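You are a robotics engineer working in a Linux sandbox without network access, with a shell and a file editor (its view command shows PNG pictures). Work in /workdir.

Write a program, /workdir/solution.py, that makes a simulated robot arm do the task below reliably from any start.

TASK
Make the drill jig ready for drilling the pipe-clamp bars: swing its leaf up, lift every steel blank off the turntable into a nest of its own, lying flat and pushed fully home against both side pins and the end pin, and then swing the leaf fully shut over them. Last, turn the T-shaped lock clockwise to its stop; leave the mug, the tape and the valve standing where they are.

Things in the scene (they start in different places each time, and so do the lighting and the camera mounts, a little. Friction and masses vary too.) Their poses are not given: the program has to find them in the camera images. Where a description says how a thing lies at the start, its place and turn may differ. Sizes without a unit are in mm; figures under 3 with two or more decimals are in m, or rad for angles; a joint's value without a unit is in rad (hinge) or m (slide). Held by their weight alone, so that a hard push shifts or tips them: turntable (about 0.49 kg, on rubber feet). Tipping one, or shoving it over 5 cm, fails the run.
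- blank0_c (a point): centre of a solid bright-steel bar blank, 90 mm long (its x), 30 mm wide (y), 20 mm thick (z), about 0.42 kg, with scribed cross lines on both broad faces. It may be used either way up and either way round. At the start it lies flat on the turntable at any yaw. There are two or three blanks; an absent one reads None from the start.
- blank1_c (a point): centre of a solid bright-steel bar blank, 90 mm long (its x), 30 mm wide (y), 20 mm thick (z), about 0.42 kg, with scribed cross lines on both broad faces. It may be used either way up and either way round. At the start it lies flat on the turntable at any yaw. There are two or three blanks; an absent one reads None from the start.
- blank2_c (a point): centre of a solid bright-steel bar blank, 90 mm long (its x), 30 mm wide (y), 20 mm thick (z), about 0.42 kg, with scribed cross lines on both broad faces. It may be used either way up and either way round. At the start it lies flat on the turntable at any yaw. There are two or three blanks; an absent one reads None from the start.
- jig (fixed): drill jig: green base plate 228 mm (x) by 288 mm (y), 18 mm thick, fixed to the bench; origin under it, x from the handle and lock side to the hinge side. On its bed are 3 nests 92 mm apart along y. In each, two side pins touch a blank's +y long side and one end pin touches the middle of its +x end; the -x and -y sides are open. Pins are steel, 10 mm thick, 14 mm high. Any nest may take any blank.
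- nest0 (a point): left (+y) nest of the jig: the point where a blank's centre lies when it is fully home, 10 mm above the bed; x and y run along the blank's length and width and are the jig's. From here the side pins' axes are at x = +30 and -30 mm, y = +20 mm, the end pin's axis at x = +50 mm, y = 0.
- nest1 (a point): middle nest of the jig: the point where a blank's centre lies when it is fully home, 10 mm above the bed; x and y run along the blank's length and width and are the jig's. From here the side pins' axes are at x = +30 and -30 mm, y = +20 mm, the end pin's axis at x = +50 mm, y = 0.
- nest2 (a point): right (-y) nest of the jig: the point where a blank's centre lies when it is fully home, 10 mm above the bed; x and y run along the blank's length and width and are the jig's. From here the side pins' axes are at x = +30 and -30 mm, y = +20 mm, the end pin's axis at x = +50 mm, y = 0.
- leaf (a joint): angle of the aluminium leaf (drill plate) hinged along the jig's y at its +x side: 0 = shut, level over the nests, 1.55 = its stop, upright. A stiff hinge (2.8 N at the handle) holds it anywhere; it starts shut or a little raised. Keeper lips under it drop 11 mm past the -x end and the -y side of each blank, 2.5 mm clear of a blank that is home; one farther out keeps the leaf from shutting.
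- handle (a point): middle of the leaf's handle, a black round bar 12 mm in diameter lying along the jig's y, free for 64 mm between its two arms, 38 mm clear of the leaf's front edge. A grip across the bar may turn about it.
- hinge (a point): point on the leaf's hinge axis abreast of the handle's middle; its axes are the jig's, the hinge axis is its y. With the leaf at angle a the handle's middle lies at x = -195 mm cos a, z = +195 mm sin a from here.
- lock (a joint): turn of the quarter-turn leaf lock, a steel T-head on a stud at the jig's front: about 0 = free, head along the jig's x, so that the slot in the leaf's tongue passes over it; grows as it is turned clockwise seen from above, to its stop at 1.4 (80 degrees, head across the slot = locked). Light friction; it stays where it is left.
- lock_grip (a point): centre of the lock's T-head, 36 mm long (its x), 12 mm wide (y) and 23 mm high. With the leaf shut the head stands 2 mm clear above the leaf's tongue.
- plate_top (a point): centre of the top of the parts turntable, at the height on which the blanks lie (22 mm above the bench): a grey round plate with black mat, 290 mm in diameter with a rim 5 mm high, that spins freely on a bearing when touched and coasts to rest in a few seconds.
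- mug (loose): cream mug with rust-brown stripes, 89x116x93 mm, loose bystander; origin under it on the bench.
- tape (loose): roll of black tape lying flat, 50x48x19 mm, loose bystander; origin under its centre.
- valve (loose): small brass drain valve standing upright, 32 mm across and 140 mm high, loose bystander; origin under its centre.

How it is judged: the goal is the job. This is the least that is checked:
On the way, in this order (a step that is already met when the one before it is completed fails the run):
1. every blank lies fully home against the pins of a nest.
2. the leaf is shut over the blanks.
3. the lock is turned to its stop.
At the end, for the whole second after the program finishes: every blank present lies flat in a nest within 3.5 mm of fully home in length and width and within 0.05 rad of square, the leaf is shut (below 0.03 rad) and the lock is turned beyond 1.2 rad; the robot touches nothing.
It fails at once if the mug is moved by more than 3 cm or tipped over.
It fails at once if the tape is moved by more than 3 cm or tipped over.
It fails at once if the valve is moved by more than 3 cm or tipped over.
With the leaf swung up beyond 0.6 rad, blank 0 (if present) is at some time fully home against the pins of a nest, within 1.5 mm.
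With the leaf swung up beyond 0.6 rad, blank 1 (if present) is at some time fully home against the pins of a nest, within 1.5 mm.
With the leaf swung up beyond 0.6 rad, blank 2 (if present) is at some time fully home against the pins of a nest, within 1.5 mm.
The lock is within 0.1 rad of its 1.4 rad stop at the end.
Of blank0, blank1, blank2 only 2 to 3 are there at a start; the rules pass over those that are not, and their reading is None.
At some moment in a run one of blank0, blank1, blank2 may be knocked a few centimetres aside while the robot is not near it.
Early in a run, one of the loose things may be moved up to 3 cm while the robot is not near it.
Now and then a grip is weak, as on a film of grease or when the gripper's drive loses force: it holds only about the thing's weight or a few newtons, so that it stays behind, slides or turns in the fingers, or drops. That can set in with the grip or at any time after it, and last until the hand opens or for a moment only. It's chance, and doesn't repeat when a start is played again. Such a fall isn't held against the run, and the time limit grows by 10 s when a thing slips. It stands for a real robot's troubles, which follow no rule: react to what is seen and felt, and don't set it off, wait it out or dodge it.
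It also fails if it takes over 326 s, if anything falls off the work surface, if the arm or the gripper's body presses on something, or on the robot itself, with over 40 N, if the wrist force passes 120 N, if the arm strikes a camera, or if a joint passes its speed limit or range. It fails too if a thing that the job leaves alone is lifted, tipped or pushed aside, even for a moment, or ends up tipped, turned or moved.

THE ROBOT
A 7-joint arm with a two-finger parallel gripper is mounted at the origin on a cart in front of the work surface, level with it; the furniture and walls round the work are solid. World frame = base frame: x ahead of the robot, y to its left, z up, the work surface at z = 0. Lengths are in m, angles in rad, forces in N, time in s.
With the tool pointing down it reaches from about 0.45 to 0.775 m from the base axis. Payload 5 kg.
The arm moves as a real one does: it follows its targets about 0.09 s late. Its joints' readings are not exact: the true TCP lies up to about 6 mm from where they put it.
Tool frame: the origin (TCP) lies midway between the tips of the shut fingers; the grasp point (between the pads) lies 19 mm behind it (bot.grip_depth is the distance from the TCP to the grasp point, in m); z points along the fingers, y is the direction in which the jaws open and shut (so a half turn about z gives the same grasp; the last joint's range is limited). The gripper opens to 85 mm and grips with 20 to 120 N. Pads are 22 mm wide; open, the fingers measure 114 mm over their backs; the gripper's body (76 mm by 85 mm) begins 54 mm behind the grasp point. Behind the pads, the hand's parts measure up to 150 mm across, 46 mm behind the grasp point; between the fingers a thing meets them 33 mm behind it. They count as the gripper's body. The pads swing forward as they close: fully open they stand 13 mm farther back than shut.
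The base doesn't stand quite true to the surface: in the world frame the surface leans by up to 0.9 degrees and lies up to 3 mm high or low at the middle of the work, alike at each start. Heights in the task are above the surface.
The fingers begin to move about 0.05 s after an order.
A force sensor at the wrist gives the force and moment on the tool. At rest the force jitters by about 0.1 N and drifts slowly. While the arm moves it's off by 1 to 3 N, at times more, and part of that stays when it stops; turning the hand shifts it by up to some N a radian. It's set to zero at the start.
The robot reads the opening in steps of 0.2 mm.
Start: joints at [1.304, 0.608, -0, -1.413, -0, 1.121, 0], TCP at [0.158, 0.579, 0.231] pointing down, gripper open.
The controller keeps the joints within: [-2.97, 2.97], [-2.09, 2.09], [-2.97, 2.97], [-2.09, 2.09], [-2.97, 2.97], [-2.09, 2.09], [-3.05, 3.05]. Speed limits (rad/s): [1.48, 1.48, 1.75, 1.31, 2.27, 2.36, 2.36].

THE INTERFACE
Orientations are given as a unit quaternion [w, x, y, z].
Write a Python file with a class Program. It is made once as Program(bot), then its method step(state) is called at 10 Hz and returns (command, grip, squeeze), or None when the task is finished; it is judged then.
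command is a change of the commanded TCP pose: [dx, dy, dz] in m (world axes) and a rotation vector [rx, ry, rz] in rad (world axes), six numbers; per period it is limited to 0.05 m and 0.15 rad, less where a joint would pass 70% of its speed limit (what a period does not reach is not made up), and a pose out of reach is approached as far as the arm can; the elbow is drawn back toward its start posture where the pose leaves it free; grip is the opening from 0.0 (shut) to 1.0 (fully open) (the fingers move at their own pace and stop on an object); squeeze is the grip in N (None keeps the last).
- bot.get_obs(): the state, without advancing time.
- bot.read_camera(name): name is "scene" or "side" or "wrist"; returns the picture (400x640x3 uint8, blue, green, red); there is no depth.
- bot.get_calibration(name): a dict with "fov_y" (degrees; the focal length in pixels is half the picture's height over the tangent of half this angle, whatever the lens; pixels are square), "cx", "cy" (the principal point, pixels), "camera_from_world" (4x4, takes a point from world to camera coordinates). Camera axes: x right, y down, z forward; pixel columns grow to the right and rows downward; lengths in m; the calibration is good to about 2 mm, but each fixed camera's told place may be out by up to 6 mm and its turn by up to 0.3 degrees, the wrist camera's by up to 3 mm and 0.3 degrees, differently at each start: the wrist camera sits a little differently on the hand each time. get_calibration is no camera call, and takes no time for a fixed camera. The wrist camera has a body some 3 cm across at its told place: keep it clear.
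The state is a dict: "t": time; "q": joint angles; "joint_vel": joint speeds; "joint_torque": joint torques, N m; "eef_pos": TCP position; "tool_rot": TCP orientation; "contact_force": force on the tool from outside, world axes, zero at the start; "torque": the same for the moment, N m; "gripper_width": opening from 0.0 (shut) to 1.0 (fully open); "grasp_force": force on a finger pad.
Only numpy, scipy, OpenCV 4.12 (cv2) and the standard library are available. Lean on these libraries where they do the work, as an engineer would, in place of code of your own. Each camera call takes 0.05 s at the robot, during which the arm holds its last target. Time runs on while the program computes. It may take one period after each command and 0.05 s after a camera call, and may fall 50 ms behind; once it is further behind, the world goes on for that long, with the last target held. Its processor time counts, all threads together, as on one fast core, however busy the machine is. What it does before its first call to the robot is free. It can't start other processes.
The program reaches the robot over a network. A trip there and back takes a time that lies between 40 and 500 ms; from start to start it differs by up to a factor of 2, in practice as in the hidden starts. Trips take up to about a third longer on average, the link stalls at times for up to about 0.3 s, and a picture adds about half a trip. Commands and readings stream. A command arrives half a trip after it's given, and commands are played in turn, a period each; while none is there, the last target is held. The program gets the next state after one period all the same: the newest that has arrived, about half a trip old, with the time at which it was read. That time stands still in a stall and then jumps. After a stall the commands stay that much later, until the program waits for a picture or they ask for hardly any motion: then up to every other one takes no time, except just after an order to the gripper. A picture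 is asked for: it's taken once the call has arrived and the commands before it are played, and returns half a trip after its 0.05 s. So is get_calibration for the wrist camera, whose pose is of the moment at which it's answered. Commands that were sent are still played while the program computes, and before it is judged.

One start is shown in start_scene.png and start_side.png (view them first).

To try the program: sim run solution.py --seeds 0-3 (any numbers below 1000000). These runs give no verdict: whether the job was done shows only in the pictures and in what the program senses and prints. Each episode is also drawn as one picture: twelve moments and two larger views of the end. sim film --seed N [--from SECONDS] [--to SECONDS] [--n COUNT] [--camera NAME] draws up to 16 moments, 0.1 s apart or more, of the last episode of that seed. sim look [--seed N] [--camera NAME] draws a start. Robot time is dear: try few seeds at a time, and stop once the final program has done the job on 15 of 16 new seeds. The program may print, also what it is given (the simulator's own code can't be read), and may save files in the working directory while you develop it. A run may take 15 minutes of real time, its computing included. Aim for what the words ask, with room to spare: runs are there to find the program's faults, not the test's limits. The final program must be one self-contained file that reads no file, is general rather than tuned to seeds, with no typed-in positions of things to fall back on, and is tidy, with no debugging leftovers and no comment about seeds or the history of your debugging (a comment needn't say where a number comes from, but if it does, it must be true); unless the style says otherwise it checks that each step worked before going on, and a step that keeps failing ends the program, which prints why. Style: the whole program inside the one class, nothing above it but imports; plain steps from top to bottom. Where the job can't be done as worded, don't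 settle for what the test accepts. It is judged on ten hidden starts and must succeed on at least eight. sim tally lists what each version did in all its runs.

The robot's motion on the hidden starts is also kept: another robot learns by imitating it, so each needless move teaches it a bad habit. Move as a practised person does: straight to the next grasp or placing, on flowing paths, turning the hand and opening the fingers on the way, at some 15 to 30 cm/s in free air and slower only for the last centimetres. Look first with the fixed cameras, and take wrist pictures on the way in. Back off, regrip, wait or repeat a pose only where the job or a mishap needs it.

View /workdir/start_scene.png

View /workdir/start_side.png

```bash
cd /workdir; ls -la; sim --help; sim run --help; sim film --help; sim look --help; nproc; python3 -c "import cv2,scipy,numpy;print(cv2.__version__,scipy.__version__,numpy.__version__)"
```

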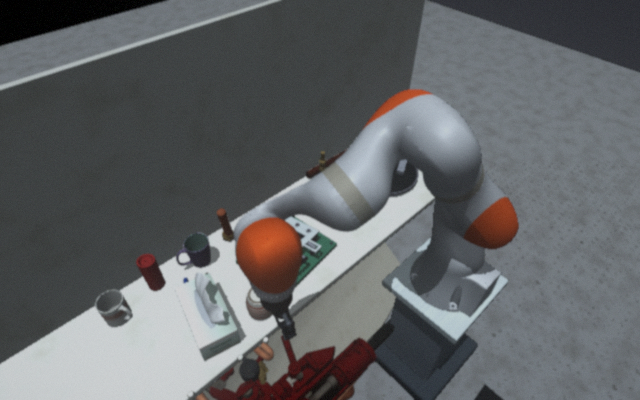

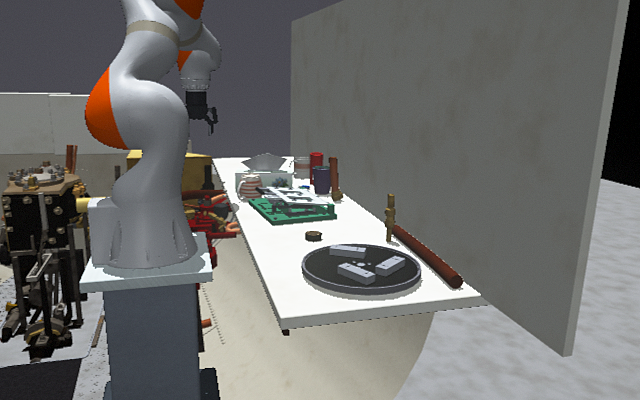

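```text
total 780
drwxr-xr-x  3 agent agent   4096 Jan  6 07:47 .
drwxr-xr-x 23 root  root    4096 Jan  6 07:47 ..
drwxr-xr-x  2 agent agent   4096 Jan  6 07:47 pics
-rw-r--r--  1 agent agent 389492 Jan  1  1970 start_scene.png
-rw-r--r--  1 agent agent 391918 Jan  1  1970 start_side.png
usage: sim [-h] {run,look,film,tally} ...

positional arguments:
  {run,look,film,tally}

options:
  -h, --help            show this help message and exit
usage: sim run [-h] [--seeds SEEDS] [--film] program

positional arguments:
  program

options:
  -h, --help     show this help message and exit
  --seeds SEEDS
  --film
usage: sim film [-h] [--seed SEED] [--from START] [--to STOP] [--n N]
                [--camera CAMERA]

options:
  -h, --help       show this help message and exit
  --seed SEED
  --from START
  --to STOP
  --n N
  --camera CAMERA
usage: sim look [-h] [--seed SEED] [--camera CAMERA]

options:
  -h, --help       show this help message and exit
  --seed SEED
  --camera CAMERA
4
4.12.0 1.16.1 2.3.5
```

```bash
cd /workdir; ls pics; for s in 0 1 2; do sim look --seed $s; done; sim look --seed 0 --camera wrist; ls pics; sim tally
```

```text
picture: /workdir/pics/look_1.png
picture: /workdir/pics/look_2.png
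picture: /workdir/pics/look_3.png
picture: /workdir/pics/look_4.png
look_1.png
look_2.png
look_3.png
look_4.png
no runs yet
```

View /workdir/pics/look_1.png

View /workdir/pics/look_2.png

View /workdir/pics/look_4.png

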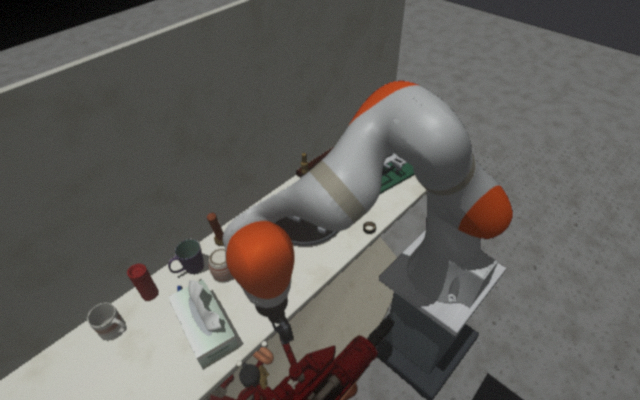

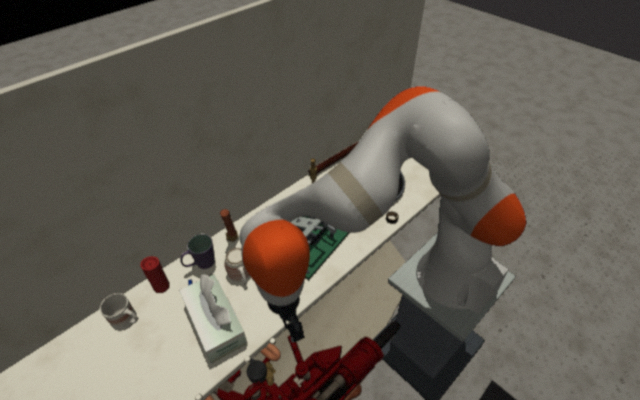

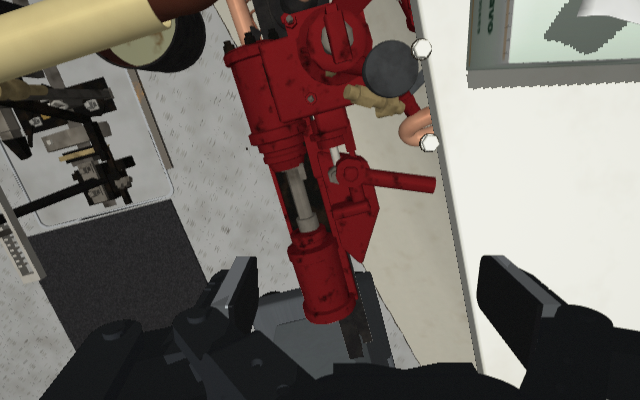

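```bash
cd /workdir; mkdir -p d; cat > probe0.py <<'E'
import numpy as np, cv2, pickle, time, os
class Program:
    def __init__(s, bot):
        s.bot=bot
        o=bot.get_obs()
        d={'obs':o}
        for n in ['scene','side','wrist']:
            d[n]=bot.read_camera(n); d[n+'_cal']=bot.get_calibration(n)
        np.set_printoptions(precision=4,suppress=True)
        k=len([f for f in os.listdir('/workdir/d') if f.startswith('p0')])
        if k==0:
            print(o, bot.grip_depth, dir(bot))
        for n in ['scene','side','wrist']:
            c=d[n+'_cal']; T=np.linalg.inv(c['camera_from_world'])
            print(n,{a:b for a,b in c.items() if a!='camera_from_world'},T[:3,3]); 
            if k==0: print(T)
        print(bot.get_obs()['t'])
        pickle.dump(d,open('/workdir/d/p0_%d_%d.pkl'%(time.time()*1000,os.getpid()),'wb'))
    def step(s,st): return None
E
sim run probe0.py --seeds 0-7; ls d
```

```text
seed 0: ran (1.73 s)
  peaks (forces smoothed over 0.04 s; joint_speed as a share of its limit): {'wrist_N': 0.03, 'joint_speed': 0.0}
  printed:
    scene {'fov_y': 51.358656459295496, 'cx': 324.31975211465567, 'cy': 196.95127284769927} [-0.2774  0.8326  1.1999]
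    side {'fov_y': 43.929110430083504, 'cx': 317.05702818018324, 'cy': 196.3123951467249} [ 0.0635 -1.3037  0.4359]
    wrist {'fov_y': 57.403606762247705, 'cx': 322.48095089247124, 'cy': 195.82331150637842} [0.159  0.646  0.3735]
    0.4167
seed 1: ran (1.73 s)
  peaks (forces smoothed over 0.04 s; joint_speed as a share of its limit): {'wrist_N': 0.03, 'joint_speed': 0.0}
  printed:
    {'t': 0.0, 'q': array([ 1.304 ,  0.6078,  0.    , -1.4132,  0.    ,  1.1206, -0.    ]), 'joint_vel': array([-0.003 , -0.0004,  0.0038,  0.0024,  0.0019,  0.0021,  0.0014]), 'joint_torque': array([ -0.234 , -58.7811,  -0.6146,  23.739 ,  -0.6444,   0.0288,
             0.0062]), 'eef_pos': array([0.1582, 0.5788, 0.2313]), 'tool_rot': array([ 0.    ,  0.7949,  0.6068, -0.    ]), 'contact_force': array([0., 0., 0.]), 'torque': array([ 0.0066, -0.0152,  0.0045]), 'grasp_force': 0.0, 'gripper_width': 1.0009953161592504} 0.0187 ['PlanningError', '__class__', '__delattr__', '__dict__', '__dir__', '__doc__', '__eq__', '__format__', '__ge__', '__getattribute__', '__getstate__', '__gt__', '__hash__', '__init__', '__init_subclass__', '__le__', '__lt__', '__module__', '__ne__', '__new__', '__reduce__', '__reduce_ex__', '__repr__', '__setattr__', '__sizeof__', '__str__', '__subclasshook__', '__weakref__', 'get_calibration', 'get_obs', 'grip_depth', 'read_camera']
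    scene {'fov_y': 51.358656459295496, 'cx': 324.31975211465567, 'cy': 196.95127284769927} [-0.2612  0.851   1.2027]
    [[-0.6991 -0.5107  0.5004 -0.2612]
     [-0.715   0.5088 -0.4795  0.851 ]
     [-0.0097 -0.693  -0.7208  1.2027]
     [ 0.      0.      0.      1.    ]]
    side {'fov_y': 43.929110430083504, 'cx': 317.05702818018324, 'cy': 196.3123951467249} [ 0.0811 -1.2989  0.4591]
    [[ 0.9573 -0.0883  0.2754  0.0811]
     [-0.2888 -0.2438  0.9258 -1.2989]
     [-0.0147 -0.9658 -0.2589  0.4591]
     [ 0.      0.      0.      1.    ]]
    wrist {'fov_y': 57.403606762247705, 'cx': 322.48095089247124, 'cy': 195.82331150637842} [0.159  0.646  0.3735]
    [[ 0.9647 -0.2543 -0.068   0.159 ]
     [-0.2633 -0.9319 -0.2497  0.646 ]
     [ 0.0001  0.2588 -0.9659  0.3735]
     [ 0.      0.      0.      1.    ]]
    0.4083
seed 2: ran (1.82 s)
  peaks (forces smoothed over 0.04 s; joint_speed as a share of its limit): {'wrist_N': 0.03, 'joint_speed': 0.0}
  printed:
    scene {'fov_y': 51.358656459295496, 'cx': 324.31975211465567, 'cy': 196.95127284769927} [-0.2821  0.8322  1.2085]
    side {'fov_y': 43.929110430083504, 'cx': 317.05702818018324, 'cy': 196.3123951467249} [ 0.0861 -1.3039  0.4542]
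    wrist {'fov_y': 57.403606762247705, 'cx': 322.48095089247124, 'cy': 195.82331150637842} [0.159  0.646  0.3735]
    0.5083
seed 3: ran (1.7 s)
  peaks (forces smoothed over 0.04 s; joint_speed as a share of its limit): {'wrist_N': 0.03, 'joint_speed': 0.0}
  printed:
    scene {'fov_y': 51.358656459295496, 'cx': 324.31975211465567, 'cy': 196.95127284769927} [-0.2725  0.8439  1.2128]
    side {'fov_y': 43.929110430083504, 'cx': 317.05702818018324, 'cy': 196.3123951467249} [ 0.0631 -1.3064  0.4509]
    wrist {'fov_y': 57.403606762247705, 'cx': 322.48095089247124, 'cy': 195.82331150637842} [0.159  0.646  0.3735]
    0.375
seed 4: ran (1.77 s)
  peaks (forces smoothed over 0.04 s; joint_speed as a share of its limit): {'wrist_N': 0.03, 'joint_speed': 0.0}
  printed:
    scene {'fov_y': 51.358656459295496, 'cx': 324.31975211465567, 'cy': 196.95127284769927} [-0.266   0.8546  1.2244]
    side {'fov_y': 43.929110430083504, 'cx': 317.05702818018324, 'cy': 196.3123951467249} [ 0.0701 -1.2977  0.4597]
    wrist {'fov_y': 57.403606762247705, 'cx': 322.48095089247124, 'cy': 195.82331150637842} [0.159  0.646  0.3735]
    0.4417
seed 5: ran (2.03 s)
  peaks (forces smoothed over 0.04 s; joint_speed as a share of its limit): {'wrist_N': 0.03, 'joint_speed': 0.0}
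  printed:
    scene {'fov_y': 51.358656459295496, 'cx': 324.31975211465567, 'cy': 196.95127284769927} [-0.2705  0.8602  1.2014]
    side {'fov_y': 43.929110430083504, 'cx': 317.05702818018324, 'cy': 196.3123951467249} [ 0.092  -1.309   0.4449]
    wrist {'fov_y': 57.403606762247705, 'cx': 322.48095089247124, 'cy': 195.82331150637842} [0.159  0.646  0.3735]
    0.7
seed 6: ran (1.75 s)
  peaks (forces smoothed over 0.04 s; joint_speed as a share of its limit): {'wrist_N': 0.03, 'joint_speed': 0.0}
  printed:
    scene {'fov_y': 51.358656459295496, 'cx': 324.31975211465567, 'cy': 196.95127284769927} [-0.2596  0.8602  1.2254]
    side {'fov_y': 43.929110430083504, 'cx': 317.05702818018324, 'cy': 196.3123951467249} [ 0.0663 -1.309   0.4601]
    wrist {'fov_y': 57.403606762247705, 'cx': 322.48095089247124, 'cy': 195.82331150637842} [0.159  0.646  0.3735]
    0.4333
seed 7: ran (1.69 s)
  peaks (forces smoothed over 0.04 s; joint_speed as a share of its limit): {'wrist_N': 0.03, 'joint_speed': 0.0}
  printed:
    scene {'fov_y': 51.358656459295496, 'cx': 324.31975211465567, 'cy': 196.95127284769927} [-0.2913  0.8393  1.1969]
    side {'fov_y': 43.929110430083504, 'cx': 317.05702818018324, 'cy': 196.3123951467249} [ 0.0652 -1.3227  0.43  ]
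    wrist {'fov_y': 57.403606762247705, 'cx': 322.48095089247124, 'cy': 195.82331150637842} [0.159  0.646  0.3735]
    0.3667
8 run
p0_1799221711301_935.pkl
p0_1799221711320_932.pkl
p0_1799221711422_933.pkl
p0_1799221711806_934.pkl
p0_1799221717781_970.pkl
p0_1799221717784_964.pkl
p0_1799221717948_967.pkl
p0_1799221718658_973.pkl
```

```bash
cd /workdir; cat > v0.py <<'E'
import pickle,glob,cv2,numpy as np
fs=sorted(glob.glob('d/p0*'))
ims=[cv2.resize(pickle.load(open(f,'rb'))['side'][130:340,180:520],None,fx=2,fy=2,interpolation=cv2.INTER_CUBIC) for f in fs]
cv2.imwrite('pics/a.png',np.vstack([np.hstack(ims[i:i+2]) for i in range(0,8,2)]))
E
python3 v0.py
```

View /workdir/pics/a.png

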